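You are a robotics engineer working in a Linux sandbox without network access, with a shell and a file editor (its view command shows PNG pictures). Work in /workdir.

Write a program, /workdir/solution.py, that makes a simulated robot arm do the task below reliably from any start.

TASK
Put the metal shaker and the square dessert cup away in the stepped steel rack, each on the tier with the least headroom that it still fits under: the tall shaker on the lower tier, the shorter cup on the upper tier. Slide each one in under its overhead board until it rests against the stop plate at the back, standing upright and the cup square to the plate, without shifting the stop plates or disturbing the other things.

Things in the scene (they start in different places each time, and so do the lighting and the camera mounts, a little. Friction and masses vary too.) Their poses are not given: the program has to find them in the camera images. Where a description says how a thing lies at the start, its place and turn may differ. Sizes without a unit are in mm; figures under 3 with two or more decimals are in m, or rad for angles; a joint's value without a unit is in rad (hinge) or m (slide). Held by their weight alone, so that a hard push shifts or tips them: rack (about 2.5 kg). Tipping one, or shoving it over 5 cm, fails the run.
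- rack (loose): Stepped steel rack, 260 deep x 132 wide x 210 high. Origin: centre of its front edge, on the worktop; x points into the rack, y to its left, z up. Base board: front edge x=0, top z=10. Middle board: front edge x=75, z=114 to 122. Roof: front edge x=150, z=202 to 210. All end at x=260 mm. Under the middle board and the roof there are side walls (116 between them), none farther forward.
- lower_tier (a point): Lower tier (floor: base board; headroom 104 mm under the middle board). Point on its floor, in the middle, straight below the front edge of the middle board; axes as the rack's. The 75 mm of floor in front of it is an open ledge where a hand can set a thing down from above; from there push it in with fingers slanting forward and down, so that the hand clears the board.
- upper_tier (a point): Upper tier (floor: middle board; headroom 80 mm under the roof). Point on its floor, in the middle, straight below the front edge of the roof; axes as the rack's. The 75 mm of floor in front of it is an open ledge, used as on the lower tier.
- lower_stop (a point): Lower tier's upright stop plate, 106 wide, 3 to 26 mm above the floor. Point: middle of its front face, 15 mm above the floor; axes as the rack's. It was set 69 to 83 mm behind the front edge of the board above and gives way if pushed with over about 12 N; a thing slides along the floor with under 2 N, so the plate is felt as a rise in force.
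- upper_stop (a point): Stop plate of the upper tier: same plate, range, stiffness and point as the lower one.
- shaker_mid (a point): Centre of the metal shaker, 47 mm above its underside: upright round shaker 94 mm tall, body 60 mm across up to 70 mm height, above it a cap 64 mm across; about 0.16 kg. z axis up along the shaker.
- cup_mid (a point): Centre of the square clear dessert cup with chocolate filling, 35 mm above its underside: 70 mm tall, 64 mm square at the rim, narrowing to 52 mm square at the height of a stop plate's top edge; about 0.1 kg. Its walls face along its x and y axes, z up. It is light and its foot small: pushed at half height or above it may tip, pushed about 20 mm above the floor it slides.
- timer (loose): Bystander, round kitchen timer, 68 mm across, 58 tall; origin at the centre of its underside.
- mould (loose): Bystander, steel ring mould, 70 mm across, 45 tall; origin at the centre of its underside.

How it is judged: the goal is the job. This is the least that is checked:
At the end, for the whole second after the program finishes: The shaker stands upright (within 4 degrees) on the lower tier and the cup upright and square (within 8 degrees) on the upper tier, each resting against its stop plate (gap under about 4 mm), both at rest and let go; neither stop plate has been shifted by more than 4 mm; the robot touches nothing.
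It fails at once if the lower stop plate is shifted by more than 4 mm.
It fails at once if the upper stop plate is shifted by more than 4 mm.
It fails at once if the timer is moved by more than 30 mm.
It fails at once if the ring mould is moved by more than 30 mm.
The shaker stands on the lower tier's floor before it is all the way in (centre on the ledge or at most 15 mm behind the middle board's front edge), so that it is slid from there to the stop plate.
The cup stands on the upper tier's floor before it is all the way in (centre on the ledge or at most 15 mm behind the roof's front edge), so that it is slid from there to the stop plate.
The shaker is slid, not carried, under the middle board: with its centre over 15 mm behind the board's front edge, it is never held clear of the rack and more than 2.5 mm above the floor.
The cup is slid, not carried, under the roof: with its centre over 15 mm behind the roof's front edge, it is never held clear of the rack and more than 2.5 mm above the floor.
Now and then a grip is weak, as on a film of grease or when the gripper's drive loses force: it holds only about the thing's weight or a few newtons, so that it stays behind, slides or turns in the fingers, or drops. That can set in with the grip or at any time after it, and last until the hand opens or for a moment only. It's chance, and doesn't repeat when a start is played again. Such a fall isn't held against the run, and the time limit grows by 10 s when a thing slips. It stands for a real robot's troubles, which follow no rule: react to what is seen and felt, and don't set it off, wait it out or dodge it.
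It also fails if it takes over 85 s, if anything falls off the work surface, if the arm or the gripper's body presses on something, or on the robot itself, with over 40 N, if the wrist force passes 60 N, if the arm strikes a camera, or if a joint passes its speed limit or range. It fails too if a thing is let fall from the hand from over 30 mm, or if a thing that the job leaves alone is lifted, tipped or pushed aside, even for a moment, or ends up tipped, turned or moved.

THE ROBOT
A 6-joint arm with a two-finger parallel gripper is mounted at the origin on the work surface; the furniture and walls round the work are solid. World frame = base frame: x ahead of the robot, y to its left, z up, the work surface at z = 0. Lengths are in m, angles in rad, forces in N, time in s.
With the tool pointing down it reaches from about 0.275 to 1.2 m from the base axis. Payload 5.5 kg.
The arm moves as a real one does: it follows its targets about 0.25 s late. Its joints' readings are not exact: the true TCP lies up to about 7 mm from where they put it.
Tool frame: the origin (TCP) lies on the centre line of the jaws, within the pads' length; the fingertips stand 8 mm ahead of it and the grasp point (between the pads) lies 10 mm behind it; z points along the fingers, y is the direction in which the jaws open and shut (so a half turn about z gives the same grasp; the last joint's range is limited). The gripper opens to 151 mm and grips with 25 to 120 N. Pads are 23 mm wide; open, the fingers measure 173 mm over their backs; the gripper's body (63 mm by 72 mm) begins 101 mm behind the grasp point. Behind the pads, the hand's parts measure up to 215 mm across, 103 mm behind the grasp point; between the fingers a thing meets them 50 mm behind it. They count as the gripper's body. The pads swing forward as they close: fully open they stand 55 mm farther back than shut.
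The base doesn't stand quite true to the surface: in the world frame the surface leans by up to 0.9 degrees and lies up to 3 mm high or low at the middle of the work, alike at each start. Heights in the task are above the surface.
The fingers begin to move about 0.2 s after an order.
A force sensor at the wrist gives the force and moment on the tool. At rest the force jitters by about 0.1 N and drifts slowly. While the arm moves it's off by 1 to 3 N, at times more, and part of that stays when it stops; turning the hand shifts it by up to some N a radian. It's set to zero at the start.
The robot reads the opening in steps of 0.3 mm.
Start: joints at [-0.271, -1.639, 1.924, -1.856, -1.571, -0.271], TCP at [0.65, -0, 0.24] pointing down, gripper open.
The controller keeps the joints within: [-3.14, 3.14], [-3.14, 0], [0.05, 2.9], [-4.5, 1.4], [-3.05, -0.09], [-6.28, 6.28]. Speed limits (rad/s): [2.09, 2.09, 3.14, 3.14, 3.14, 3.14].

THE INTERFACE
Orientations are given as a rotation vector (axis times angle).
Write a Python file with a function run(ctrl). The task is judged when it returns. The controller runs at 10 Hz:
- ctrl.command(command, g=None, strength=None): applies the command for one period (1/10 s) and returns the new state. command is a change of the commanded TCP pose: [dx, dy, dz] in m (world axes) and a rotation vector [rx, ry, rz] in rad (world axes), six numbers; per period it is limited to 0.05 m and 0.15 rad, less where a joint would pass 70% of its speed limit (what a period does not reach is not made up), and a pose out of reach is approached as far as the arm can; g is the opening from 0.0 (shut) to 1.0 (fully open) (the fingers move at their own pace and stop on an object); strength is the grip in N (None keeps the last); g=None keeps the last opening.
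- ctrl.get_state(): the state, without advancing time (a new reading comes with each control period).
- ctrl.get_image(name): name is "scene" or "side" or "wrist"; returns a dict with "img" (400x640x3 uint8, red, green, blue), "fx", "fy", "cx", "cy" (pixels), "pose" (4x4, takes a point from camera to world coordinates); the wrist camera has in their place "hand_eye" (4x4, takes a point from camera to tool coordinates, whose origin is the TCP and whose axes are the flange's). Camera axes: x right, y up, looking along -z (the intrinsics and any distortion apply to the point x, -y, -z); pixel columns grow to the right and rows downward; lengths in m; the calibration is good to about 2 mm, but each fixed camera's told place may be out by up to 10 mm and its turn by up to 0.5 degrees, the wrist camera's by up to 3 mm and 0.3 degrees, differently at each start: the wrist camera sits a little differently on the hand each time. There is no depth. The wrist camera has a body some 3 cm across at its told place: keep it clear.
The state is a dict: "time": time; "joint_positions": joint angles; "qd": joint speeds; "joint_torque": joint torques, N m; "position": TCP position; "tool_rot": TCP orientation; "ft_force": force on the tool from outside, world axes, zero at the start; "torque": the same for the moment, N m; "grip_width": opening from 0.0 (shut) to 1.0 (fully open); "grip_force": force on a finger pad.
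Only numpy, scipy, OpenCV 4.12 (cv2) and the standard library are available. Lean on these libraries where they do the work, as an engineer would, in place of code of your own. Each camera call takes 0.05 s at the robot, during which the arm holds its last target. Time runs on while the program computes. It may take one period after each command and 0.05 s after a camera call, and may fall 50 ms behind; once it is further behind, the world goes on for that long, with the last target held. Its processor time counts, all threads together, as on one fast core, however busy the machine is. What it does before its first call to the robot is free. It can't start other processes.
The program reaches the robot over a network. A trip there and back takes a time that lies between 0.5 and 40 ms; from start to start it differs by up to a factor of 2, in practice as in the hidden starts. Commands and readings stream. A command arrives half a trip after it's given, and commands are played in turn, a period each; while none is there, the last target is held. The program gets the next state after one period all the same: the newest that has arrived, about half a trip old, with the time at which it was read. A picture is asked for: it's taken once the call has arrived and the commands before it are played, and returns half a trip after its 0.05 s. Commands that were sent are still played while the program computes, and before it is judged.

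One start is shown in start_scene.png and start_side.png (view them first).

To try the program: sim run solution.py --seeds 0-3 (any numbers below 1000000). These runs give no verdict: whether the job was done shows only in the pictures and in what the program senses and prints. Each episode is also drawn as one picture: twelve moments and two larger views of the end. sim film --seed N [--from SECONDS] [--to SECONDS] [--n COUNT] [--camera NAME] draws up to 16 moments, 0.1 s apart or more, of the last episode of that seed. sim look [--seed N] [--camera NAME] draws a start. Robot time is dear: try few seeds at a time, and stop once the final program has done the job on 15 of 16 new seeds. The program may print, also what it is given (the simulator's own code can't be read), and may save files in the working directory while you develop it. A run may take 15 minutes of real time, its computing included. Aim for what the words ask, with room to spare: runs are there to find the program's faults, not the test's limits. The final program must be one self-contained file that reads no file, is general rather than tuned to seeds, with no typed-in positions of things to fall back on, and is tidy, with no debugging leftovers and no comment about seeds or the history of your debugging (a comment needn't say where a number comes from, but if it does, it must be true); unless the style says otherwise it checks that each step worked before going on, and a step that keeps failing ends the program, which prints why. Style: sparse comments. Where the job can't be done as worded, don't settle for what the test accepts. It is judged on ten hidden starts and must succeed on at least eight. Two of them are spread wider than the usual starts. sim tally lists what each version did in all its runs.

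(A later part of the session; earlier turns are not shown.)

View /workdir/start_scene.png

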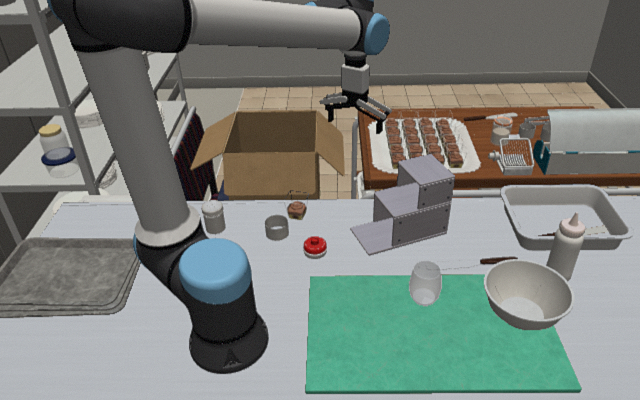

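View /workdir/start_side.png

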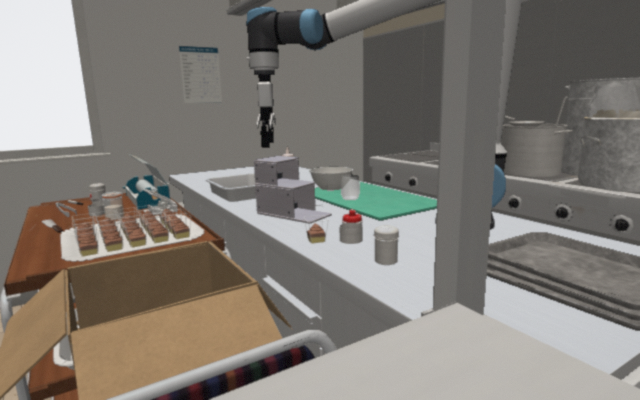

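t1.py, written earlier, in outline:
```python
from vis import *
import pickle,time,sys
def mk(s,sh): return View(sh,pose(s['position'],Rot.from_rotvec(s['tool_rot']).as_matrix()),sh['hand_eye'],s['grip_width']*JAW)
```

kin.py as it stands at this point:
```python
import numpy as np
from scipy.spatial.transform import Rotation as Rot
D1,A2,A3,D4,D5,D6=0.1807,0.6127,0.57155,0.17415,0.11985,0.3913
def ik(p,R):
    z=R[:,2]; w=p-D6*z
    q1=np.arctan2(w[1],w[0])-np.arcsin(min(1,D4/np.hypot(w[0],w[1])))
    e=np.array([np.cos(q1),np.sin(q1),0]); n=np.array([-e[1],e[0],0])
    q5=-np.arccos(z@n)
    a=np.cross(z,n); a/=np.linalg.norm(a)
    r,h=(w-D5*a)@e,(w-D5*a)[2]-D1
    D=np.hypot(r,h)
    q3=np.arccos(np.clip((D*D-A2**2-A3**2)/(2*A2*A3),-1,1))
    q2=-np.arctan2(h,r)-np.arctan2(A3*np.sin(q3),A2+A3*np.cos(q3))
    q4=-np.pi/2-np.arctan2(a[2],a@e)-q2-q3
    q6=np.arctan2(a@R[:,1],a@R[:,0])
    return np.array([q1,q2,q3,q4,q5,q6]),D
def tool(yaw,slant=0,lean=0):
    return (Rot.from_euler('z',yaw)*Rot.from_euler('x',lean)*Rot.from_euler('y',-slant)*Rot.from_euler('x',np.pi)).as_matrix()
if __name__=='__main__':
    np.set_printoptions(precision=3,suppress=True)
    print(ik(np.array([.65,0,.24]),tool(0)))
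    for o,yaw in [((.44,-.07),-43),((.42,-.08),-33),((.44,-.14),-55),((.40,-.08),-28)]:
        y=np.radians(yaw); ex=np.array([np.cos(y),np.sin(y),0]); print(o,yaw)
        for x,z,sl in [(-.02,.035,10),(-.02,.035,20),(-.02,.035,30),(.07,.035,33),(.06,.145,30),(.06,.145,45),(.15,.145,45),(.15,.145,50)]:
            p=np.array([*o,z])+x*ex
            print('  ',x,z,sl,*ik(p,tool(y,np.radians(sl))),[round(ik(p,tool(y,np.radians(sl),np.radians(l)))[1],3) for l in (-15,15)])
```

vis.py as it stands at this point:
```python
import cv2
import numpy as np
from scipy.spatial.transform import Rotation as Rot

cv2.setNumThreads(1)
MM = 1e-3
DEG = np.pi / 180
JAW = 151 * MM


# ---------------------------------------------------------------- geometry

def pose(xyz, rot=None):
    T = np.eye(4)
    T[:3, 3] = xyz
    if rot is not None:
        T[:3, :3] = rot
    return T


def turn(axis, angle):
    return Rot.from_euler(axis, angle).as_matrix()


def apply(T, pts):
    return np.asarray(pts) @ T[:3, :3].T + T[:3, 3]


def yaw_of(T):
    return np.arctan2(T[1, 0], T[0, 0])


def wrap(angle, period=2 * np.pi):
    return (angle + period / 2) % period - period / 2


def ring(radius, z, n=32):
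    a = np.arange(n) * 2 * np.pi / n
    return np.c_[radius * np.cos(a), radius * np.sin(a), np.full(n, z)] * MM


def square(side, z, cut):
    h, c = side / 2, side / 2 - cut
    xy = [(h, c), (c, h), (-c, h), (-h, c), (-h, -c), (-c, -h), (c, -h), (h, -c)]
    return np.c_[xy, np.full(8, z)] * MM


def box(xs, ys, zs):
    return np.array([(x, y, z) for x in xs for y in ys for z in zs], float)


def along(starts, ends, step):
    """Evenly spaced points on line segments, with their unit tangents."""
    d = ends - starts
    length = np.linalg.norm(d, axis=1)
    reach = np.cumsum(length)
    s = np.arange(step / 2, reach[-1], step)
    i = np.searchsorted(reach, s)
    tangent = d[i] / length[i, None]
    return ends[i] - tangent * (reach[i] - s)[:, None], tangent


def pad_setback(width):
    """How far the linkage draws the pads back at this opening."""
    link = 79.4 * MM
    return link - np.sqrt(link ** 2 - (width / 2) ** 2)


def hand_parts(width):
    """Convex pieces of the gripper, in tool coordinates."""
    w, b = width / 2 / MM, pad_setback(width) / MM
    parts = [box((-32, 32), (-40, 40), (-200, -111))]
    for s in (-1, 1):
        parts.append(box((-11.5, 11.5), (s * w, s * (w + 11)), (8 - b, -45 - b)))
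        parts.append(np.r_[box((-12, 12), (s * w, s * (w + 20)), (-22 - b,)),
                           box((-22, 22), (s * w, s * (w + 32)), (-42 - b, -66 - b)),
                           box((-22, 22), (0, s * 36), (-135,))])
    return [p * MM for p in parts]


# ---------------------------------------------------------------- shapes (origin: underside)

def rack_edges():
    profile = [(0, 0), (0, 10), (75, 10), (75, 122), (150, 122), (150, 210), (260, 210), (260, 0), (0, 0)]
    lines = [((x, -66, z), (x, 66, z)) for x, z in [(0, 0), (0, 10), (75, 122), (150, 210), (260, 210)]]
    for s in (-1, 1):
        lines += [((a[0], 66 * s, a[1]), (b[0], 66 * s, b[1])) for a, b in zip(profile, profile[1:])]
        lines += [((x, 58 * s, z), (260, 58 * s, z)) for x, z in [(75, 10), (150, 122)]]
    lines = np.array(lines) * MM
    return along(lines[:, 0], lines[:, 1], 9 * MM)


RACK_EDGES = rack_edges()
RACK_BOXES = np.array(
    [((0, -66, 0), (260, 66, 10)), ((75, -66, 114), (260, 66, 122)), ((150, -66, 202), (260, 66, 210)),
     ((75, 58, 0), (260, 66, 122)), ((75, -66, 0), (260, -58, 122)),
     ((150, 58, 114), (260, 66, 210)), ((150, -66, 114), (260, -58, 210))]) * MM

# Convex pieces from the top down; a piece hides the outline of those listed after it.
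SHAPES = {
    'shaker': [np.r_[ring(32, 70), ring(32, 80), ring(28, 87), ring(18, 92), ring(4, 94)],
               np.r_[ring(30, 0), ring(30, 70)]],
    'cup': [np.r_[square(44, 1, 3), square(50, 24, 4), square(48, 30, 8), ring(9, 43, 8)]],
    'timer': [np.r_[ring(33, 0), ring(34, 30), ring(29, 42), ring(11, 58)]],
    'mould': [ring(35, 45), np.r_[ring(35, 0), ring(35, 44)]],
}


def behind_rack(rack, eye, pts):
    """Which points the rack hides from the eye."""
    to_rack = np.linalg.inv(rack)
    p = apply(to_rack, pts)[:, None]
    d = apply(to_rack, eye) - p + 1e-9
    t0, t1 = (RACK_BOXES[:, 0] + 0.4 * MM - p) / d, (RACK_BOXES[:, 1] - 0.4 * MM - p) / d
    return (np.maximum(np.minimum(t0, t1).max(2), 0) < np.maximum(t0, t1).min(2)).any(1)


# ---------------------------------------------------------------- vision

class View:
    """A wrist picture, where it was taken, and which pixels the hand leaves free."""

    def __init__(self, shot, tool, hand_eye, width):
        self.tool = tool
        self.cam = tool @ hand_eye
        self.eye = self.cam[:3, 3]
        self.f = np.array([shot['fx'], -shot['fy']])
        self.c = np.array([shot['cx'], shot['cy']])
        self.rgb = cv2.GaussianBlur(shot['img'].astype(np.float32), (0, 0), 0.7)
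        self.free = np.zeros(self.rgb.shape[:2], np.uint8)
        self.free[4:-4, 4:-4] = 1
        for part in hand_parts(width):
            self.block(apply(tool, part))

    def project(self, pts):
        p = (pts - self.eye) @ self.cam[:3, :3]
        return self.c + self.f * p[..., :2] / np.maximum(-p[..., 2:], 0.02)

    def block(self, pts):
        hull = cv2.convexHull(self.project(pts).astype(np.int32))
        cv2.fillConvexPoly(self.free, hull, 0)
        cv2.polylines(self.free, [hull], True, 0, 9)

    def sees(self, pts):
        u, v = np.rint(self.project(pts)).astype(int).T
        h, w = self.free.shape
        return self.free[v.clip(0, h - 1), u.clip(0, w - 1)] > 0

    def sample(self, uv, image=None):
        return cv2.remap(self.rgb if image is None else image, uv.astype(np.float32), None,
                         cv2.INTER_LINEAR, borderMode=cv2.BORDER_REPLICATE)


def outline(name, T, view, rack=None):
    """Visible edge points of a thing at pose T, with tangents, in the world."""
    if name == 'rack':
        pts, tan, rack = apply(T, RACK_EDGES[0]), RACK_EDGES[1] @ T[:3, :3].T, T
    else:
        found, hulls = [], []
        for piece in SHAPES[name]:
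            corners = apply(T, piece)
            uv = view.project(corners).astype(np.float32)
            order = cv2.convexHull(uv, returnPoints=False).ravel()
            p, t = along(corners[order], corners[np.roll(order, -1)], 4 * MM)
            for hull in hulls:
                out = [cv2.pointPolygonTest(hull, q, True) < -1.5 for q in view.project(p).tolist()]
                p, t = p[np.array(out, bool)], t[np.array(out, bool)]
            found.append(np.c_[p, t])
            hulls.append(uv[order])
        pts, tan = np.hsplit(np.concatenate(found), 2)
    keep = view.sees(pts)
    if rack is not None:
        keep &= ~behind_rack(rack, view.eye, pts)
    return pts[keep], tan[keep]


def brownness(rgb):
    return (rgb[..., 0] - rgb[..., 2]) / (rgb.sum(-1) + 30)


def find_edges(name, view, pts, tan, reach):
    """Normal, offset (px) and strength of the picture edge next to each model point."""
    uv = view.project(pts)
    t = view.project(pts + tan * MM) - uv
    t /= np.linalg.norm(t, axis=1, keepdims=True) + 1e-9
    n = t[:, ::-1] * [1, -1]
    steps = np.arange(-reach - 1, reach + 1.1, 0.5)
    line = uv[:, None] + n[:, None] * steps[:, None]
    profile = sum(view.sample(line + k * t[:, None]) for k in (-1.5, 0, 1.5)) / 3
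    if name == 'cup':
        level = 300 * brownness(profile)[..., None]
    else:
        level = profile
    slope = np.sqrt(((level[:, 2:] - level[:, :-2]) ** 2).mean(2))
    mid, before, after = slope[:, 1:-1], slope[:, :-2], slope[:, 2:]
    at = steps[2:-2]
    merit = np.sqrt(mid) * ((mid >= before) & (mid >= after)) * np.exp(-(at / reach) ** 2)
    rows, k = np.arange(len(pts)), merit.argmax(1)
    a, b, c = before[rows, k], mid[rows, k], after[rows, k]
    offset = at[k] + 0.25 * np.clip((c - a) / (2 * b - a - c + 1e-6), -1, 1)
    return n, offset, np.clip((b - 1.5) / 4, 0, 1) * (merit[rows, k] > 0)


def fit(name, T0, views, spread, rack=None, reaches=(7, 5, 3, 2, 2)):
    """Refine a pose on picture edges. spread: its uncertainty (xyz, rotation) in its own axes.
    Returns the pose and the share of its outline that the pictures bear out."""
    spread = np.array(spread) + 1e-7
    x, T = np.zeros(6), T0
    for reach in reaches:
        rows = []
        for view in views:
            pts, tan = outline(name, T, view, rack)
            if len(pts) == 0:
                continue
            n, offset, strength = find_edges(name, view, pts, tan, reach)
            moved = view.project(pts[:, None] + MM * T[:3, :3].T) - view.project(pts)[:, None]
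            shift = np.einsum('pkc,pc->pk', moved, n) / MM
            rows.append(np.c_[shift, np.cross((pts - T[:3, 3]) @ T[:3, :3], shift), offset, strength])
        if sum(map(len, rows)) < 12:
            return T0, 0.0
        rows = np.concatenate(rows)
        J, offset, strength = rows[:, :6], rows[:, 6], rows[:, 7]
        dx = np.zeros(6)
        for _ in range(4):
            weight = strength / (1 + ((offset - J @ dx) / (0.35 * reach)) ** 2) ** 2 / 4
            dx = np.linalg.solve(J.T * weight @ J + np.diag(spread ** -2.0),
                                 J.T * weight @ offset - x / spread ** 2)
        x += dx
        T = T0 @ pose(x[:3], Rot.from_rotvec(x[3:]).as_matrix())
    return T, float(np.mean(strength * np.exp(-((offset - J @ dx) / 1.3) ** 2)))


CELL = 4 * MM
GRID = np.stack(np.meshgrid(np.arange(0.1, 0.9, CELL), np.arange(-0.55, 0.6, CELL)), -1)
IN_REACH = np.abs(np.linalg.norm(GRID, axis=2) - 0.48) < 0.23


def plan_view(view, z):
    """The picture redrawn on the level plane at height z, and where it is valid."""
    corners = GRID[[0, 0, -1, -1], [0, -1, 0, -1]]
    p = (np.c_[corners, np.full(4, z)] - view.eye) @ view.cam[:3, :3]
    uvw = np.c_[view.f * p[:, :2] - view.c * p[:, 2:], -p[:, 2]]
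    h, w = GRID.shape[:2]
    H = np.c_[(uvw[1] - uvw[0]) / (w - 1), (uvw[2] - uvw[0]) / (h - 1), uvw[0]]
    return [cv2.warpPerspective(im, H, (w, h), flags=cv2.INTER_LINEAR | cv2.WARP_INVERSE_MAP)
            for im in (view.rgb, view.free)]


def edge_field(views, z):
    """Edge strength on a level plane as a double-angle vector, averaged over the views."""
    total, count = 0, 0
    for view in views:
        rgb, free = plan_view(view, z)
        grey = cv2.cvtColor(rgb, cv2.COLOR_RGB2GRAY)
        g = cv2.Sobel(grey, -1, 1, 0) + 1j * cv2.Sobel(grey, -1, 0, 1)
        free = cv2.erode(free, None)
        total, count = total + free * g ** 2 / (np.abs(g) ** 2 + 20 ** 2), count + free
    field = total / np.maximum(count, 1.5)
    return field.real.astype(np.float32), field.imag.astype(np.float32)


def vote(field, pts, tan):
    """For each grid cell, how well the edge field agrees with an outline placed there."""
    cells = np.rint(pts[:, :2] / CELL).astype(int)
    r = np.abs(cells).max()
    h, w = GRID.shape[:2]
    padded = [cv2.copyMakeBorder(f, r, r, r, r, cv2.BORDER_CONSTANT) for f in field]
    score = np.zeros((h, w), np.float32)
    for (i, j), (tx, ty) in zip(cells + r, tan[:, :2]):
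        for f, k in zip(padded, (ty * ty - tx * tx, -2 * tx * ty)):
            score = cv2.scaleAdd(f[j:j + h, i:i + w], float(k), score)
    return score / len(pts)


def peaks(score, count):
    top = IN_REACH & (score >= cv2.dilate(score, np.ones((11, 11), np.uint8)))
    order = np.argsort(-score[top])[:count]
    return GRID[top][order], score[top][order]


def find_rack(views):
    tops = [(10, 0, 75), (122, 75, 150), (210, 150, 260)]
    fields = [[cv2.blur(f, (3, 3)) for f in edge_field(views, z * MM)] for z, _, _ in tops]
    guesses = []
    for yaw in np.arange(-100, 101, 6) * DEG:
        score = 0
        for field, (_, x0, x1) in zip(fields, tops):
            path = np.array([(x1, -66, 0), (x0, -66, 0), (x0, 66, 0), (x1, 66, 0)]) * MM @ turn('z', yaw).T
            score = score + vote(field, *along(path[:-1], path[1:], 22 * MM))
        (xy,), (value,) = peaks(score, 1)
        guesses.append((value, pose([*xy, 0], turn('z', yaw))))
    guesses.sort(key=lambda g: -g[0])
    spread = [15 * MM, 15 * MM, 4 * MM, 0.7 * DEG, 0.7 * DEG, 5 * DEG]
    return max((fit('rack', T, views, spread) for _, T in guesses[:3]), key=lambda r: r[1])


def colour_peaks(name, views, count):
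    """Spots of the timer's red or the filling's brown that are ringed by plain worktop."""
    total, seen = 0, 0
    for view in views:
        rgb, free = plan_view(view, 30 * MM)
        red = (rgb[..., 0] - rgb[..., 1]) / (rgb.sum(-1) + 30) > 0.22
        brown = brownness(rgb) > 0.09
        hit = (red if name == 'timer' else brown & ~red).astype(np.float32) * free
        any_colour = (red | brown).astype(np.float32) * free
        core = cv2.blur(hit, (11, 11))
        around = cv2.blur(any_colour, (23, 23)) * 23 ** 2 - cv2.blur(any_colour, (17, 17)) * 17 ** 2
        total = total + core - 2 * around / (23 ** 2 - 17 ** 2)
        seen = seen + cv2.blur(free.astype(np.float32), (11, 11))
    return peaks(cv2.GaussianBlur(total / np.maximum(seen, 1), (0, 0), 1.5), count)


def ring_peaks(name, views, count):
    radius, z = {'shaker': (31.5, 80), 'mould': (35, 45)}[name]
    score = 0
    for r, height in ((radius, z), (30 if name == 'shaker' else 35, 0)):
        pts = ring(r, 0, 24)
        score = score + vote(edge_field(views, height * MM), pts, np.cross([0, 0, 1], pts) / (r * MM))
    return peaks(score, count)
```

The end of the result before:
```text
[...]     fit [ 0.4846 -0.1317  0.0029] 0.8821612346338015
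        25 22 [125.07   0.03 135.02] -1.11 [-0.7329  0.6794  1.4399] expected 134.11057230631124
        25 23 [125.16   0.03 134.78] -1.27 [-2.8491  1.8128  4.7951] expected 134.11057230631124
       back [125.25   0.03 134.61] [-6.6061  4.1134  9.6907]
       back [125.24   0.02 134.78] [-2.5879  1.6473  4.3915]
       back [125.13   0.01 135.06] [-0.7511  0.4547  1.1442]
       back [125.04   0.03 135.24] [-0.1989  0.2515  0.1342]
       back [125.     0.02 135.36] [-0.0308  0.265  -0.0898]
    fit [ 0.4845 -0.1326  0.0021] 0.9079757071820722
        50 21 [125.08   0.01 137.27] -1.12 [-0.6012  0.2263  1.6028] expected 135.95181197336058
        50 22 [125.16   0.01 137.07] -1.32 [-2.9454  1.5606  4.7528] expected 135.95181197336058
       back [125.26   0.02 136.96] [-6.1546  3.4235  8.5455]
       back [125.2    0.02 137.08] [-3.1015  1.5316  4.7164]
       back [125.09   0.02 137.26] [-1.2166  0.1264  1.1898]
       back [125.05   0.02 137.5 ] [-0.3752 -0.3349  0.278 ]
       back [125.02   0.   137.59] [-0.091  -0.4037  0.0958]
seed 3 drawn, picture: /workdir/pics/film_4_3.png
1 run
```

```bash
cd /workdir; cat > t4.py <<'E'
from t1 import *
from kin import ik,tool
o=pickle.load(open('d/p0.pkl','rb')); sh=o['wrist']
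for i in range(30):
    v=mk(o['s'],dict(sh,img=cv2.imread(f'looks/wrist_{i}.png')[:,:,::-1]))
    best=max((fit('rack',pose([x,y,0],turn('z',a*DEG)),[v],[.02,.02,.004,.01,.01,.1],reaches=(14,10,7,4,2)) for x in (.43,.47) for y in (-.08,-.12,-.16) for a in (-30,-40,-50)),key=lambda r:r[1])
    T=best[0]; y=yaw_of(T)
    D=[round(ik(apply(T,np.array([x,0,z])*MM),tool(y,s*DEG))[1],3) for x,z,s in [(-20,32,15),(55,32,30),(55,32,35),(50,145,30),(145,145,47),(145,145,52)]]
    print(i,T[:2,3].round(3),round(y/DEG,1),round(best[1],2),*D)
E
python3 t4.py
python3 -c "
import cv2,numpy as np,pickle
a=pickle.load(open('d/p2.pkl','rb'))[1]
c=lambda v,k,x,y:cv2.resize(v[1][k]['img'][y:y+125,x:x+160,::-1],None,fx=4,fy=4,interpolation=cv2.INTER_CUBIC)
cv2.imwrite('m.png',np.vstack([np.hstack([c(a[i],'scene',300,100) for i in (3,5,7)]),np.hstack([a[i][1]['wrist']['img'][:,:,::-1] for i in (1,4,7)]),np.hstack([a[i][1]['scene']['img'][:,:,::-1] for i in (3,5,7)])]))"
```

View /workdir/m.png

```text
0 [ 0.436 -0.08 ] -42.8 0.95 0.272 0.223 0.193 0.303 0.249 0.222
1 [ 0.465 -0.133] -29.5 0.94 0.289 0.238 0.202 0.313 0.264 0.232
2 [ 0.433 -0.078] -41.9 0.95 0.269 0.219 0.189 0.299 0.245 0.218
3 [ 0.481 -0.133] -34.5 0.83 0.303 0.257 0.223 0.326 0.283 0.255
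4 [ 0.442 -0.159] -40.9 0.81 0.278 0.229 0.195 0.303 0.255 0.226
5 [ 0.464 -0.165] -39.1 0.9 0.298 0.252 0.218 0.322 0.277 0.248
6 [ 0.44  -0.076] -37.7 0.81 0.27 0.22 0.187 0.3 0.245 0.217
7 [ 0.494 -0.141] -39.0 0.41 0.319 0.276 0.245 0.341 0.301 0.275
8 [ 0.468 -0.073] -32.0 0.85 0.288 0.239 0.205 0.313 0.264 0.236
9 [ 0.443 -0.144] -32.1 0.85 0.272 0.22 0.183 0.298 0.245 0.213
10 [ 0.463 -0.134] -40.8 0.93 0.294 0.247 0.215 0.319 0.273 0.245
11 [ 0.454 -0.149] -41.7 0.76 0.288 0.241 0.208 0.313 0.267 0.239
12 [ 0.444 -0.07 ] -40.3 0.4 0.275 0.227 0.196 0.304 0.252 0.225
13 [ 0.429 -0.094] -39.5 0.97 0.264 0.212 0.179 0.294 0.238 0.208
14 [ 0.457 -0.151] -30.8 0.91 0.285 0.234 0.197 0.309 0.26 0.228
15 [ 0.455 -0.155] -41.5 0.76 0.29 0.243 0.21 0.315 0.269 0.241
16 [ 0.465 -0.098] -38.2 0.93 0.292 0.245 0.213 0.318 0.271 0.243
17 [ 0.441 -0.147] -37.5 0.83 0.275 0.224 0.189 0.301 0.25 0.219
18 [ 0.412 -0.114] -42.3 0.94 0.254 0.2 0.166 0.284 0.225 0.195
19 [ 0.455 -0.124] -42.2 0.86 0.287 0.24 0.208 0.313 0.266 0.239
20 [ 0.485 -0.103] -35.3 0.45 0.304 0.259 0.226 0.327 0.284 0.256
21 [ 0.425 -0.052] -40.9 0.82 0.261 0.211 0.181 0.293 0.236 0.209
22 [ 0.465 -0.142] -33.6 0.87 0.29 0.241 0.206 0.313 0.267 0.237
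23 [ 0.463 -0.09 ] -41.3 0.89 0.294 0.248 0.218 0.321 0.273 0.247
24 [ 0.464 -0.112] -35.8 0.86 0.286 0.238 0.205 0.311 0.264 0.236
25 [ 0.48  -0.092] -37.6 0.81 0.301 0.257 0.226 0.326 0.282 0.256
26 [ 0.458 -0.094] -33.1 0.82 0.279 0.23 0.195 0.306 0.256 0.226
27 [ 0.421 -0.103] -38.6 0.95 0.256 0.202 0.168 0.286 0.228 0.197
28 [ 0.453 -0.167] -43.3 0.43 0.293 0.246 0.213 0.318 0.272 0.244
29 [ 0.456 -0.161] -38.6 0.82 0.29 0.242 0.207 0.314 0.268 0.238
```

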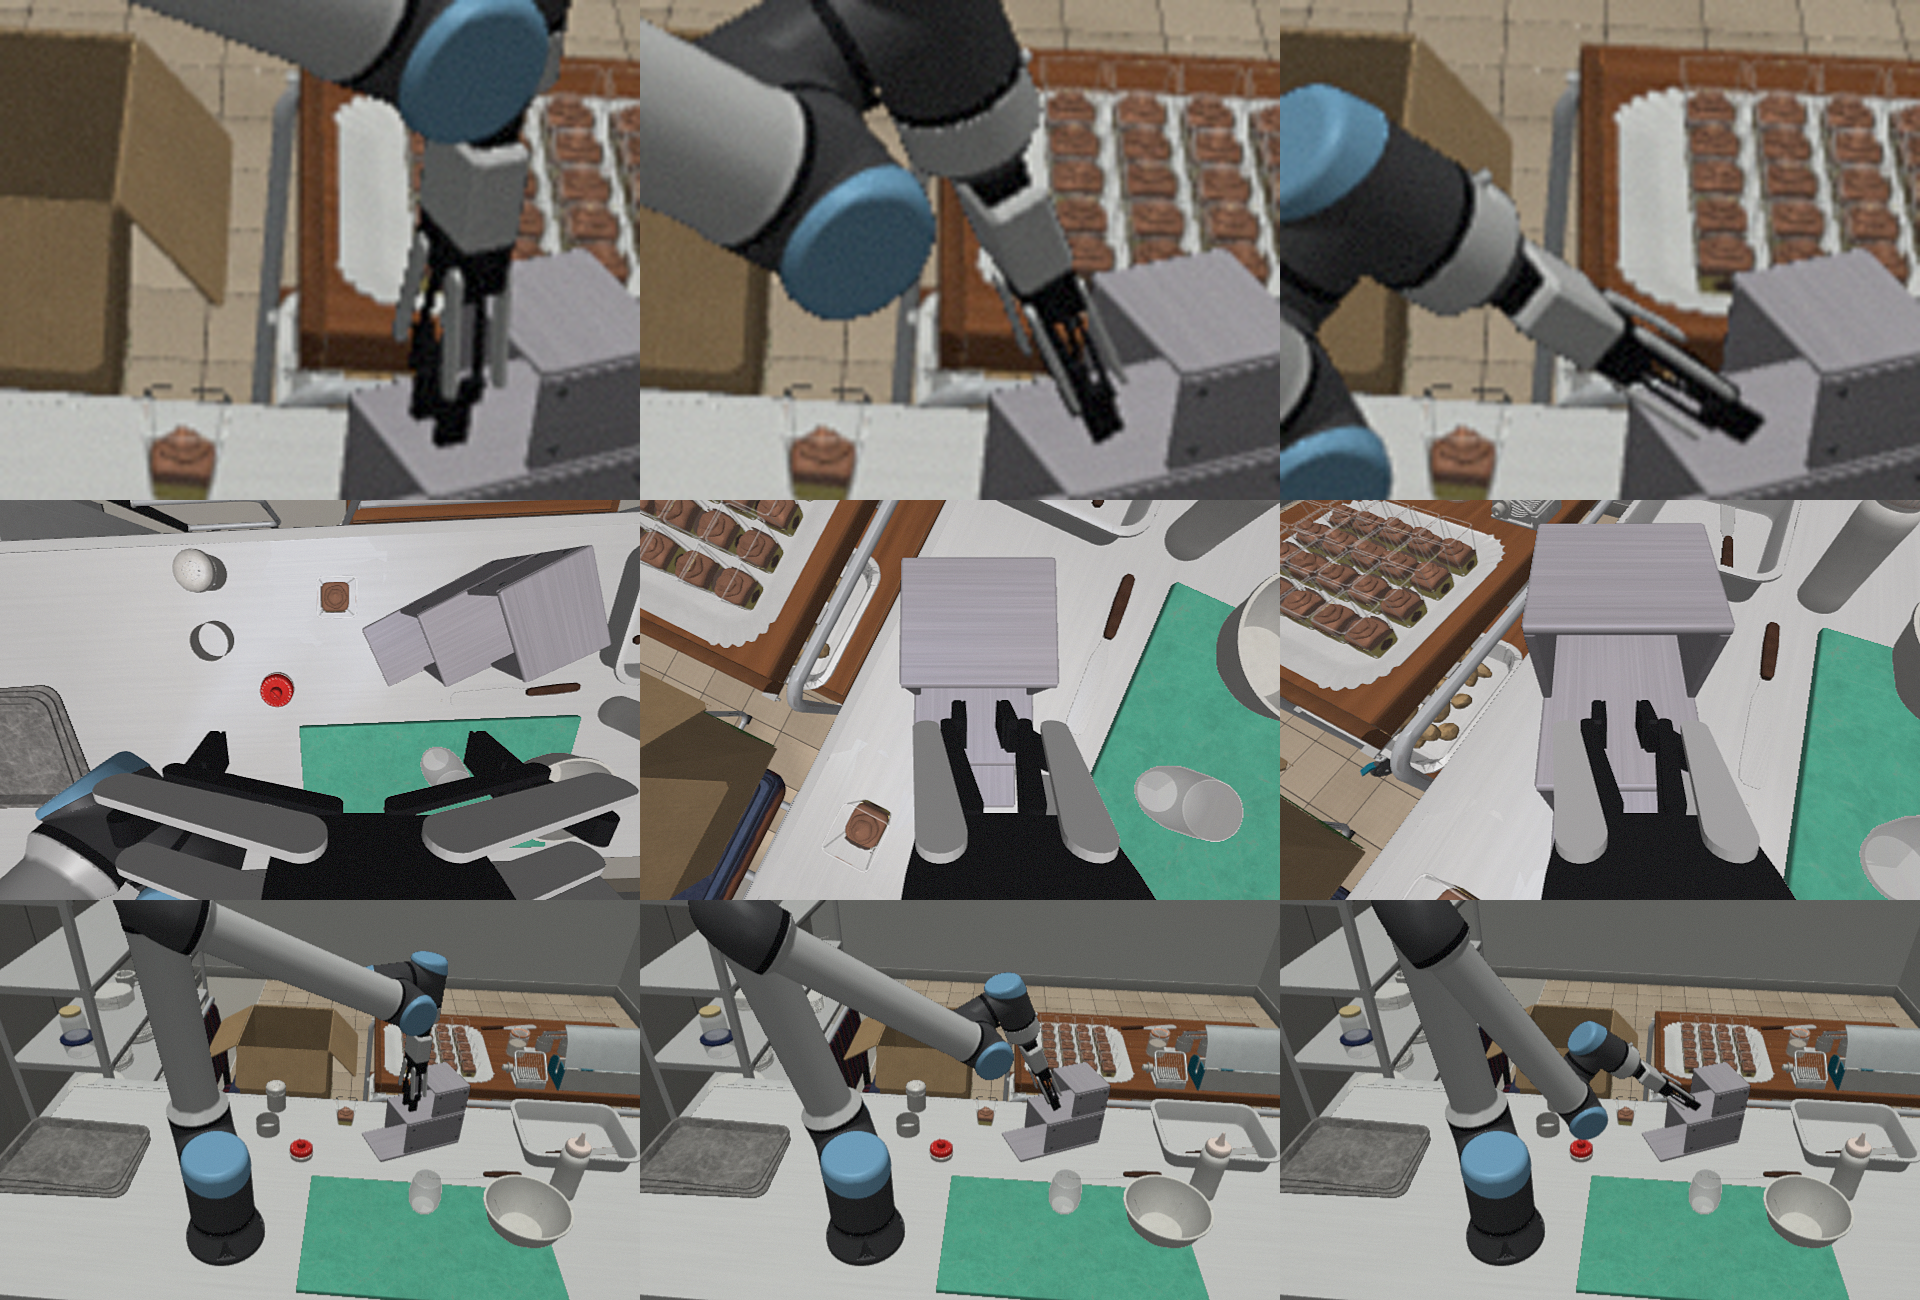

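```bash
cd /workdir; python3 - <<'E'
s=open('vis.py').read()
s=s.replace('''    if name == 'rack':
        pts, tan, rack''','''    if name == 'fingertips':
        return apply(T, FINGERTIP_EDGES[0]), FINGERTIP_EDGES[1] @ T[:3, :3].T
    if name == 'rack':
        pts, tan, rack''')
s=s.replace('''RACK_EDGES = rack_edges()
''','''def fingertip_edges():
    """The edges of the fully open fingertips that the wrist camera sees against the worktop."""
    lines = [((11.5, s * 76, -47), (11.5, s * 84, -47)) for s in (-1, 1)]
    lines += [((10, s * 75.5, -47), (-8, s * 75.5, -47)) for s in (-1, 1)]
    lines = np.array(lines) * MM
    return along(lines[:, 0], lines[:, 1], 1 * MM)


RACK_EDGES = rack_edges()
FINGERTIP_EDGES = fingertip_edges()
''')
open('vis.py','w').write(s)
E
cat > act.py <<'E'


def find_thing(name, views, rack, taken):
    """Best pose of a thing standing on the worktop or on a ledge, away from the places taken."""
    spots, _ = (colour_peaks if name in ('timer', 'cup') else ring_peaks)(name, views, 4)
    starts = []
    for xy in spots:
        if all(np.linalg.norm(xy - T[:2, 3]) > 50 * MM for T in taken):
            height = rack[2, 3] - rack[:2, 2] @ (xy - rack[:2, 3])
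            starts.append(pose([*xy, height]))
    return best_fit(name, starts[:2 if name in ('timer', 'cup') else 4], views, rack)


def best_fit(name, starts, views, rack):
    yaws = (0, 30, 60) if name == 'cup' else (0,)
    spread = [10 * MM, 10 * MM, 3 * MM, 0, 0, 0.3 * (name == 'cup')]
    fits = [fit(name, T @ pose(0, turn('z', a * DEG)), views, spread, rack) for T in starts for a in yaws]
    return max(fits, key=lambda r: r[1], default=(None, 0.0))


# ---------------------------------------------------------------- arm

class Failure(Exception):
    """The job cannot go on."""


def hand_rot(yaw, slant=0.0):
    """Fingers down, or slanted forward along the heading yaw; the camera rides on the forward side."""
    return turn('z', yaw) @ turn('y', -slant) @ turn('x', np.pi)


def tool_pose(way):
    """A way point is x, y, z, yaw, slant."""
    return pose(way[:3], hand_rot(*way[3:]))


def arm_shape(way):
    """The first three joint angles, and how far the wrist stays from the shoulder."""
    upper, fore = 0.6127, 0.5716
    fingers = hand_rot(*way[3:])[:, 2]
    wrist = way[:3] - 0.3913 * fingers
    pan = np.arctan2(wrist[1], wrist[0]) - np.arcsin(min(1, 0.1742 / np.hypot(*wrist[:2])))
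    out, side = turn('z', pan).T[:2]
    link = np.cross(fingers, side)
    wrist = wrist - 0.1199 * link / np.linalg.norm(link) - [0, 0, 0.1807]
    span = np.hypot(wrist @ out, wrist[2])
    elbow = np.arccos(np.clip((span ** 2 - upper ** 2 - fore ** 2) / (2 * upper * fore), -1, 1))
    lift = -np.arctan2(wrist[2], wrist @ out) - np.arctan2(fore * np.sin(elbow), upper + fore * np.cos(elbow))
    return np.array([pan, lift, elbow]), span


class Arm:
    def __init__(self, ctrl):
        self.ctrl = ctrl
        self.state = ctrl.get_state()
        self.way = np.r_[self.state['position'], yaw_of(self.tool()), 0.0]
        self.opening = JAW
        self.eye_shift = np.eye(4)

    def tool(self):
        return pose(self.state['position'], Rot.from_rotvec(self.state['tool_rot']).as_matrix())

    @property
    def force(self):
        return np.asarray(self.state['ft_force'])

    @property
    def width(self):
        return self.state['grip_width'] * JAW

    def step(self, way=None):
        way = self.way if way is None else np.array(way, float)
        spin = Rot.from_matrix(hand_rot(*way[3:]) @ hand_rot(*self.way[3:]).T).as_rotvec()
        self.state = self.ctrl.command(np.r_[way[:3] - self.way[:3], spin],
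                                       g=self.opening / JAW, strength=GRIP_N)
        self.way = way

    def move(self, goal, speed=0.3, stop=None):
        """Straight, smooth move. Returns False if stop() cut it short."""
        start, goal = self.way, np.array(goal, float)
        distance = np.linalg.norm(goal[:3] - start[:3])
        joints = np.array([arm_shape(w)[0] for w in np.linspace(start, goal, 7)])
        seconds = max(1.5 * distance / speed, np.sqrt(6 * distance / 1.2),
                      1.5 * np.linalg.norm(goal[3:] - start[3:]) / 1.2,
                      1.5 * 6 * np.abs(np.diff(joints, axis=0)).max() / 1.2)
        t = np.linspace(0, 1, int(np.ceil(seconds * 10)) + 1)[1:]
        for u in t * t * (3 - 2 * t):
            self.step(start + u * (goal - start))
            if stop and stop():
                return False
            if np.linalg.norm(self.force) > 25:
                self.step(start + max(0, u - 0.3) * (goal - start))
                raise Failure('the hand ran into something')
        return True

    def rise(self, height, **kwargs):
        return self.move(self.way + [0, 0, height, 0, 0], **kwargs)

    def settle(self, within=0.6 * MM):
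        for _ in range(20):
            miss = np.linalg.inv(tool_pose(self.way)) @ self.tool()
            if np.linalg.norm(miss[:3, 3]) < within and Rot.from_matrix(miss[:3, :3]).magnitude() < 4 * within:
                return
            self.step()
        raise Failure('the arm does not reach its target')

    def set_jaws(self, opening):
        """Order an opening and wait until the fingers reach it or stop on something."""
        self.opening = opening
        for i in range(25):
            before = self.width
            self.step()
            if abs(self.width - opening) < 1.5 * MM or (i > 3 and abs(self.width - before) < 0.4 * MM):
                return

    def look(self):
        self.settle()
        shot = self.ctrl.get_image('wrist')
        self.state = self.ctrl.get_state()
        return View(shot, self.tool(), self.eye_shift @ shot['hand_eye'], self.width)

    def calibrate_camera(self, views):
        """Correct the camera's told place on the hand by where it sees the open fingertips."""
        tool = views[-1].tool
        seen, support = fit('fingertips', tool, views[-1:], [2 * MM] * 3 + [0] * 3, reaches=(9, 6, 3, 2))
        if support > 0.6:
            self.eye_shift = np.linalg.inv(seen) @ tool
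            for view in views:
                view.place(self.eye_shift @ view.hand_eye)


# ---------------------------------------------------------------- the job

GRIP_N = 40
PUSH_GAP = 24 * MM
SEEN = 0.45
SIZES = {'shaker': (32, 94), 'cup': (43, 70), 'timer': (34, 58), 'mould': (35, 45)}  # outer radius, height
STEPS = np.array([((0, -66, -50), (260, 66, 10)), ((75, -66, 0), (260, 66, 122)),
                  ((150, -66, 0), (260, 66, 210))]) * MM


@dataclass
class Item:
    """How a thing is handled. Lengths in m; floor and board (its front edge) in the rack's frame."""
    name: str
    floor: float
    board: float
    grasp_height: float
    grasp_width: float
    push_height: float
    to_fingers: float
    to_plate: float
    slants: tuple


# Both are gripped below their widest part. The slants are those at the start and the end of the push.
ITEMS = [Item('shaker', 10 * MM, 75 * MM, 47 * MM, 60 * MM, 22 * MM, 27.5 * MM, 30 * MM, (15 * DEG, 33 * DEG)),
         Item('cup', 122 * MM, 150 * MM, 38 * MM, 60 * MM, 25 * MM, 26 * MM, 26 * MM, (30 * DEG, 51 * DEG))]


def hand_points(width):
    """Points over the surface of the hand and its camera, in tool coordinates."""
    pts = [[0.095, -0.019, -0.215] + box(*[(-0.016, 0.016)] * 3)]
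    for part in hand_parts(width):
        corners = part[ConvexHull(part).simplices]
        pts += [(corners * u + np.roll(corners, 1, 1) * (1 - u)).reshape(-1, 3) for u in (0, 0.25, 0.5, 0.75)]
    return np.unique(np.concatenate(pts).round(4), axis=0)


class Job:
    def __init__(self, ctrl):
        self.arm = Arm(ctrl)
        self.rack = None
        self.things = {}

    def say(self, text):
        print(f"{self.arm.state['time']:5.1f} s  {text}")

    def in_rack(self, T):
        return np.linalg.inv(self.rack) @ T

    def rack_way(self, xyz, slant=0.0):
        yaw = self.arm.way[3] + wrap(yaw_of(self.rack) - self.arm.way[3])
        return np.r_[apply(self.rack, xyz), yaw, slant]

    def clearance(self, pts, ignore):
        """Least distance from the points to the rack and to the things, bar the one ignored."""
        p = apply(np.linalg.inv(self.rack), pts)[:, None]
        gaps = [np.maximum(STEPS[:, 0] - p, p - STEPS[:, 1]).reshape(-1, 3)]
        for name, T in self.things.items():
            if name != ignore:
                radius, height = np.array(SIZES[name]) * MM
                d = pts - T[:3, 3]
                gaps.append(np.c_[np.hypot(d[:, 0], d[:, 1]) - radius, d[:, 2] - height, -np.ones(len(d))])
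        gaps = np.concatenate(gaps)
        return (np.linalg.norm(np.maximum(gaps, 0), axis=1) + np.minimum(gaps.max(1), 0)).min()

    def travel(self, goal):
        """Move the empty hand, rising first if the straight way is not clear."""
        arm, goal = self.arm, np.array(goal, float)
        hand = hand_points(max(arm.width, arm.opening))
        for z in (0, 0.15, 0.2, 0.26):
            route = [np.r_[w[:2], max(w[2], z), w[3:]] for w in (arm.way, goal)]
            pts = np.concatenate([apply(tool_pose(w), hand) for w in np.linspace(*route, 14)[1:-1]])
            if self.clearance(pts, None) > 15 * MM:
                break
        for way in route + [goal]:
            arm.move(way, 0.4)

    # ---- finding things

    def overview(self):
        """Two pictures of the work area from above, far enough apart to tell heights."""
        views = []
        for bearing, radius, z in ((-3, 0.47, 0.38), (24, 0.41, 0.34)):
            if self.arm.way[2] < 0.2:
                self.arm.rise(0.25 - self.arm.way[2])
            self.arm.opening = JAW
            self.arm.move([radius * np.cos(bearing * DEG), radius * np.sin(bearing * DEG), z, 25 * DEG, 0], 0.45)
            views.append(self.arm.look())
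        return views

    def survey(self):
        first = self.arm.look()
        for attempt in range(2):
            views = self.overview()
            if attempt == 0:
                self.arm.calibrate_camera([first] + views)
            self.rack, support = find_rack([first] + views)
            missing = [] if support > SEEN else ['rack']
            self.things = {}
            for name in ('timer', 'cup', 'mould', 'shaker'):
                T, support = find_thing(name, views, self.rack, self.things.values())
                if support > SEEN:
                    self.things[name] = T
                else:
                    missing.append(name)
            if not missing:
                return
        raise Failure('cannot find the ' + ', '.join(missing))

    def refit_rack(self, view):
        spread = [5 * MM, 5 * MM, 4 * MM, 0.3 * DEG, 0.3 * DEG, 0.7 * DEG]
        T, support = fit('rack', self.rack, [view], spread)
        if support > SEEN:
            self.rack = T

    def ledge_pose(self, item):
        return self.rack @ pose([item.board - 43 * MM, 0, item.floor])

    def find_again(self, item):
        self.say(f'looking for the {item.name}')
        self.things.pop(item.name, None)
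        views = self.overview()
        self.refit_rack(views[0])
        ledges = [self.ledge_pose(i) @ pose([x * MM, y * MM, 0])
                  for i in ITEMS if i.floor <= item.floor for x in (-12, 12) for y in (-25, 0, 25)]
        T, support = max(find_thing(item.name, views, self.rack, self.things.values()),
                         best_fit(item.name, ledges, views, self.rack), key=lambda r: r[1])
        if support < SEEN + 0.1:
            raise Failure(f'the {item.name} is not standing upright anywhere in view')
        self.things[item.name] = T

    # ---- picking up

    def plan_grasp(self, item):
        """Way point and jaw opening that keep the hand clearest of the surroundings."""
        T = self.things[item.name]
        at = T[:3, 3] + [0, 0, item.grasp_height - 10 * MM - pad_setback(item.grasp_width)]
        here, there = self.arm.way[3], yaw_of(self.rack)
        yaws = yaw_of(T) + np.arange(4) * np.pi / 2 if item.name == 'cup' else np.arange(0, 360, 15) * DEG
        options = []
        for opening in (96 * MM, 86 * MM, 78 * MM):
            hand = np.r_[hand_points(opening), hand_points(item.grasp_width)]
            for yaw in there + wrap(yaws - there):
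                way = np.r_[at, yaw, 0]
                room = self.clearance(apply(tool_pose(way), hand), item.name)
                merit = min(room, 22 * MM) + 0.3 * opening - 2 * MM * (abs(yaw - here) + abs(yaw - there))
                options.append((merit, room, way, opening))
        _, room, way, opening = max(options, key=lambda o: o[0])
        if room < 0:
            raise Failure(f'no room for the fingers round the {item.name}')
        return way, opening

    def grasp(self, item):
        """Close on the thing. Returns False if it is not where it was thought to be."""
        arm = self.arm
        way, arm.opening = self.plan_grasp(item)
        above = np.array([0, 0, 100 * MM, 0, 0])
        self.travel(way + above)
        view = arm.look()
        spread = [6 * MM, 6 * MM, 1.5 * MM, 0, 0, 0.15 * (item.name == 'cup')]
        T, support = fit(item.name, self.things[item.name], [view], spread, self.rack, (10, 7, 4, 2, 2))
        if support < SEEN:
            return False
        self.things[item.name] = T
        way, arm.opening = self.plan_grasp(item)
        self.travel(way + above)
        free = arm.force[2]

        def blocked():
            return arm.force[2] - free > 6

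        if arm.move(way + above / 4, 0.2, blocked) and arm.move(way, 0.1, blocked):
            arm.settle(1.5 * MM)
            opening = arm.opening
            arm.set_jaws(0)
            if abs(arm.width - item.grasp_width) < 6 * MM:
                return True
            arm.set_jaws(opening)
        arm.move(way + above)
        return False

    # ---- carrying

    def plan_carry(self, item, goal):
        """The lowest, then the shortest, level route that clears everything."""
        arm = self.arm
        start, foot = arm.way, self.things[item.name][:3, 3]
        radius, height = SIZES[item.name]
        rings = [ring(radius - 10 * (item.name == 'cup'), 0, 16)] + [ring(radius, z, 16) for z in (height / 2, height)]
        held = apply(np.linalg.inv(tool_pose(start)), np.concatenate(rings) + foot)
        body = np.r_[held, hand_points(arm.width)]
        middle = (start + goal) / 2
        side = np.r_[turn('z', np.pi / 2)[:2, :2] @ (goal - start)[:2], 0, 0, 0]
        side /= np.linalg.norm(side) + 1e-9
        front = self.rack_way([item.board - 75 * MM, self.in_rack(pose(foot))[1, 3] / 2, 0])
        vias = [middle, np.r_[front[:3], middle[3:]]] + [middle + d * side for d in (-0.04, 0.04)]
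        base = max(start[2], goal[2])
        for z in base + np.array([20, 40, 60, 80, 100, 140, 230]) * MM:
            for via in vias:
                route = [np.r_[w[:2], z, w[3:]] for w in (start, via, goal)]
                ways = np.r_[np.linspace(*route[:2], 9)[1:], np.linspace(*route[1:], 9)[1:]]
                room = [self.clearance(apply(tool_pose(w), body), item.name) for w in ways]
                if min(room[:-2]) > 16 * MM and min(room) > 0:
                    return route[::2] if via is middle else route
        raise Failure(f'no clear way to carry the {item.name}')

    def lower(self, item, expected, margin):
        """Come down until the held thing is felt to stand, then let go and lift the hand clear."""
        arm = self.arm
        arm.move(np.r_[arm.way[:2], min(arm.way[2], expected + margin), arm.way[3:]], 0.12)
        arm.settle(1.2 * MM)
        recent = [arm.force[2]]
        while arm.force[2] - np.median(recent[-6:]) < 2.2 and arm.way[2] > expected - 9 * MM:
            recent.append(arm.force[2])
            pace = 0.5 if arm.way[2] < expected + 8 * MM else 1.0
            arm.step(arm.way - [0, 0, pace * MM, 0, 0])
        touch = arm.state['position'][2]
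        arm.step(np.r_[arm.way[:2], touch + 1.5 * MM, arm.way[3:]])
        arm.step(np.r_[arm.way[:2], touch + 0.1 * MM, arm.way[3:]])
        self.say(f'{item.name} set down {(touch - expected) / MM:+.1f} mm from the expected height')
        arm.set_jaws(88 * MM)
        arm.rise(SIZES[item.name][1] * MM - item.grasp_height + 25 * MM)

    def carry(self, item):
        """Take the gripped thing to its ledge. Returns False if it did not get there."""
        arm = self.arm
        start, gripped = arm.way, arm.width
        hang = start[2] - self.things[item.name][2, 3]

        def slipped():
            return abs(arm.width - gripped) > 2 * MM or arm.state['grip_force'] < 0.3 * GRIP_N

        def lost():
            return arm.width < item.grasp_width - 18 * MM

        def goal():
            return self.rack_way([item.board - 43 * MM, 0, item.floor]) + [0, 0, hang, 0, 0]

        route = self.plan_carry(item, goal())
        if not arm.move(route[0], 0.2, slipped):
            self.say(f'the {item.name} slipped on lifting')
            if not lost():
                self.lower(item, start[2], 8 * MM)
            return False
        for way in route[1:]:
            if not arm.move(way, 0.25, lost):
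                self.say(f'the {item.name} dropped')
                return False
        view = arm.look()
        radius, height = SIZES[item.name]
        view.block(np.r_[ring(radius, 0), ring(radius, height)] + view.tool[:3, 3] - [0, 0, hang])
        self.refit_rack(view)
        if lost():
            return False
        arm.move(np.r_[goal()[:2], arm.way[2], goal()[3:]])
        self.lower(item, goal()[2], (30 if slipped() else 7) * MM)
        self.things[item.name] = self.ledge_pose(item)
        return True

    # ---- sliding in

    def push_way(self, item, x, y, slant, lift=0.0):
        """Way point that puts the fingertips' leading edge at x, y in the rack, at pushing height."""
        way = self.rack_way([x, y, item.floor + item.push_height + lift], slant)
        way[:3] -= hand_rot(*way[3:]) @ [11.5 * MM, 0, 8 * MM - pad_setback(PUSH_GAP)]
        return way

    def check_ledge(self, item):
        """Look at the ledge from above the start of the push. True if the thing stands ready there."""
        arm = self.arm
        arm.opening = PUSH_GAP
        self.travel(self.push_way(item, item.board - 90 * MM, 0, item.slants[0], 80 * MM))
        view = arm.look()
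        start = self.in_rack(self.things[item.name])
        self.refit_rack(view)
        spread = [6 * MM, 6 * MM, 0.5 * MM, 0, 0, 0.15 * (item.name == 'cup')]
        start[2, 3] = item.floor
        T, support = fit(item.name, self.rack @ start, [view], spread, self.rack, (10, 7, 4, 2, 2))
        if support < SEEN:
            self.things.pop(item.name)
            return False
        self.things[item.name] = T
        return self.ready(item)

    def ready(self, item):
        T = self.in_rack(self.things[item.name])
        skew = wrap(yaw_of(T), np.pi / 2) if item.name == 'cup' else 0
        return (abs(T[2, 3] - item.floor) < 15 * MM and T[0, 3] > item.board - 62 * MM
                and abs(T[1, 3]) < 20 * MM and abs(skew) < 15 * DEG)

    def push(self, item):
        """Slide the thing in until the stop plate is felt. Returns where its centre is then."""
        arm = self.arm
        x0, y0 = self.in_rack(self.things[item.name])[:2, 3]
        start = x0 - 39 * MM
        near, far = item.board + np.array([69, 83]) * MM - item.to_plate - item.to_fingers
        steep, flat = item.slants
        while arm_shape(self.push_way(item, far, 0, flat))[1] < 0.19 and flat > item.slants[1] - 4.5 * DEG:
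            flat -= DEG

        def way(x, lift=0.0):
            u = np.clip((x - item.board + 80 * MM) / (far - item.board + 80 * MM), 0, 1)
            y = np.interp(x, [start + 12 * MM, near], [y0, np.clip(y0, -5 * MM, 5 * MM)])
            return self.push_way(item, x, y, steep + u * (flat - steep), lift)

        def reached():
            tip = apply(arm.tool(), [11.5 * MM, 0, 8 * MM - pad_setback(PUSH_GAP)])
            return apply(np.linalg.inv(self.rack), tip)[0]

        arm.move(way(start, 30 * MM), 0.2)
        arm.move(way(start), 0.1)
        arm.settle(2 * MM)
        inward = -self.rack[:3, 0]
        x, recent = start, [arm.force]
        while True:
            pace = np.interp(x, [start, start + 12 * MM, start + 22 * MM, near - 20 * MM, near - 4 * MM],
                             [1.5, 1.5, 3.0, 3.0, 0.3])
            x += pace * MM
            arm.step(way(x))
            rise = arm.force - np.median(recent[-8:], axis=0)
            recent.append(arm.force)
            felt = max(rise @ inward, abs(rise[2])) > (2.5 if x > near - 4 * MM else 5)
            if felt or x > far + 8 * MM:
                break
        at = reached()
        arm.step(way(at - 8 * MM))
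        arm.move(way(max(start, at - 60 * MM), 5 * MM), 0.15)
        self.say(f'{item.name} stopped at {(at + item.to_fingers + item.to_plate - item.board) / MM:.1f} mm, '
                 f'force {rise.round(1)}')
        return at + item.to_fingers, felt and at > near - 5 * MM

    def stow(self, item):
        arm = self.arm
        for _ in range(4):
            if item.name not in self.things:
                self.find_again(item)
            if not self.ready(item) and not (self.grasp(item) and self.carry(item)):
                self.things.pop(item.name)
                continue
            if not self.check_ledge(item):
                continue
            centre, felt = self.push(item)
            view = arm.look()
            T = self.in_rack(self.things[item.name])
            T[:2, 3] = centre, np.clip(T[1, 3], -5 * MM, 5 * MM)
            spread = [4 * MM, 5 * MM, 0.5 * MM, 0, 0, 0.1 * (item.name == 'cup')]
            T, support = fit(item.name, self.rack @ T, [view], spread, self.rack)
            self.things[item.name] = T
            T = self.in_rack(T)
            self.say(f'seen {T[:3, 3] / MM} felt {centre / MM:.1f} yaw {wrap(yaw_of(T), np.pi / 2) / DEG:.1f} {support:.2f} {felt}')
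            arm.move(self.push_way(item, item.board - 70 * MM, 0, item.slants[0], 40 * MM))
            return
        raise Failure(f'could not stow the {item.name}')


def run(ctrl):
    job = Job(ctrl)
    try:
        job.survey()
        for item in ITEMS:
            job.stow(item)
        job.arm.settle()
        job.say('both things are stowed')
    except Failure as why:
        job.say(f'giving up: {why}')
E
python3 - <<'E'
s=open('/workdir/vis.py').read()
s=s.replace('''import cv2
import numpy as np
''','''"""Put the shaker and the dessert cup away in the stepped rack.

Things are found by fitting their outlines to wrist pictures. Each is gripped from above, set down
on its ledge by feel, and slid in with slanted fingers until the stop plate is felt.
"""
from dataclasses import dataclass

import cv2
import numpy as np
from scipy.spatial import ConvexHull
''')
s=s.replace('''        self.cam = tool @ hand_eye
        self.eye = self.cam[:3, 3]
''','''        self.place(hand_eye)
''')
s=s.replace('''    def project(self''','''    def place(self, hand_eye):
        self.hand_eye = hand_eye
        self.cam = self.tool @ hand_eye
        self.eye = self.cam[:3, 3]

    def project(self''')
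open('/workdir/solution.py','w').write(s+open('/workdir/act.py').read())
E
cat > dbg.py <<'E'

import pickle as _pk, time as _tm, sys as _sys
_run=run; _fit=fit; _L={'steps':[],'views':[],'fits':[],'say':[]}
def fit(name,T0,views,spread,rack=None,*a,**k):
    r=_fit(name,T0,views,spread,rack,*a,**k)
    _L['fits'].append((name,T0,r[0],r[1],[v.n for v in views],rack,_sys._getframe(1).f_code.co_name))
    return r
_vi=View.__init__
def _init(self,shot,tool,he,w):
    _vi(self,shot,tool,he,w); self.n=len(_L['views']); _L['views'].append((shot,tool,he,w,_L['steps'][-1][0]['time'] if _L['steps'] else 0))
View.__init__=_init
_st=Arm.step
def _step(self,way=None):
    _st(self,way); f=_sys._getframe(1); names=[]
    while f and f.f_code.co_name!='run': names.append(f.f_code.co_name); f=f.f_back
    _L['steps'].append((self.state,self.way,self.opening,'/'.join(names[::-1])))
Arm.step=_step
def run(ctrl):
    np.set_printoptions(precision=2,suppress=True)
    try: _run(ctrl)
    finally:
        import os
        n=len([f for f in os.listdir('d') if f.startswith('r_')])
        key='%05d'%(int(_L['views'][0][0]['img'][::7,::7].sum())%100000)
        print('log',key); _pk.dump(_L,open(f'd/r_{key}.pkl','wb'))
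E
cat > go.sh <<'E'
cd /workdir; cat solution.py dbg.py > dev.py; sim run dev.py --seeds $1
E
cat > t5.py <<'E'
from solution import *
import pickle
np.set_printoptions(precision=2,suppress=True)
o=pickle.load(open('d/p0.pkl','rb')); sh=o['wrist']
for i in range(30):
    v=View(dict(sh,img=cv2.imread(f'looks/wrist_{i}.png')[:,:,::-1]),np.eye(4),sh['hand_eye'],JAW)
    T,s=fit('fingertips',np.eye(4),[v],[2*MM]*3+[0]*3,reaches=(9,6,3,2)); print(T[:3,3]/MM,round(s,2),end=' | ')
import time;t=time.time();print(len(hand_points(.09)),time.time()-t)
E
python3 t5.py; bash go.sh 0
```

```text
[-1.18  0.08 -0.59] 0.9 | [-1.15 -2.68 -0.17] 0.95 | [-1.88  0.01  0.29] 0.95 | [ 0.3  -0.62 -0.88] 0.97 | [ 0.55 -0.61  2.64] 0.93 | [1.89 0.19 1.61] 0.96 | [ 0.08  0.29 -1.72] 0.94 | [-0.17 -1.29 -0.53] 0.95 | [-0.56 -1.41 -0.57] 0.95 | [ 0.25  0.71 -0.33] 0.95 | [-1.45 -2.61  1.49] 0.95 | [-2.09  0.58  0.74] 0.94 | [ 0.92 -0.94 -1.39] 0.96 | [ 0.25  1.12 -0.88] 0.97 | [-0.93 -0.01 -0.07] 0.94 | [ 0.29 -3.35 -1.35] 0.96 | [-1.41 -0.95 -1.32] 0.99 | [ 1.66 -0.88 -1.5 ] 0.94 | [-1.34 -0.12 -1.86] 0.97 | [-0.48 -2.05  0.29] 0.95 | [ 0.23 -0.53 -0.77] 0.96 | [ 0.96 -0.27 -0.45] 0.95 | [-0.66 -0.13  1.05] 0.94 | [-0.46 -0.13 -2.24] 0.97 | [ 1.96 -2.96  1.51] 0.91 | [-0.8  -2.62 -0.02] 0.93 | [-2.08 -1.32 -0.7 ] 0.94 | [0.21 1.39 1.19] 0.97 | [ 1.29 -1.72  1.5 ] 0.89 | [-1.34 -0.37 -1.24] 0.92 | 433 0.0016896724700927734
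seed 0: ran (62.78 s, 0.24 s of it while the program computed)
  peaks (forces smoothed over 0.04 s; joint_speed as a share of its limit): {'wrist_N': 9.2, 'joint_speed': 0.39}
  printed:
     13.1 s  shaker set down +0.1 mm from the expected height
     28.9 s  shaker stopped at 85.3 mm, force [-2.3  2.1  0.8]
     29.6 s  seen [130.3   -0.37  10.04] felt 130.3 yaw 0.0 0.00 True
     42.7 s  cup set down -5.5 mm from the expected height
     59.6 s  cup stopped at 84.9 mm, force [-1.6  2.2  0.5]
     60.3 s  seen [209.03  -2.11 122.01] felt 208.9 yaw 0.4 0.77 True
     61.5 s  both things are stowed
    log 40555
seed 0 drawn, picture: /workdir/pics/film_5_0.png
1 run
```

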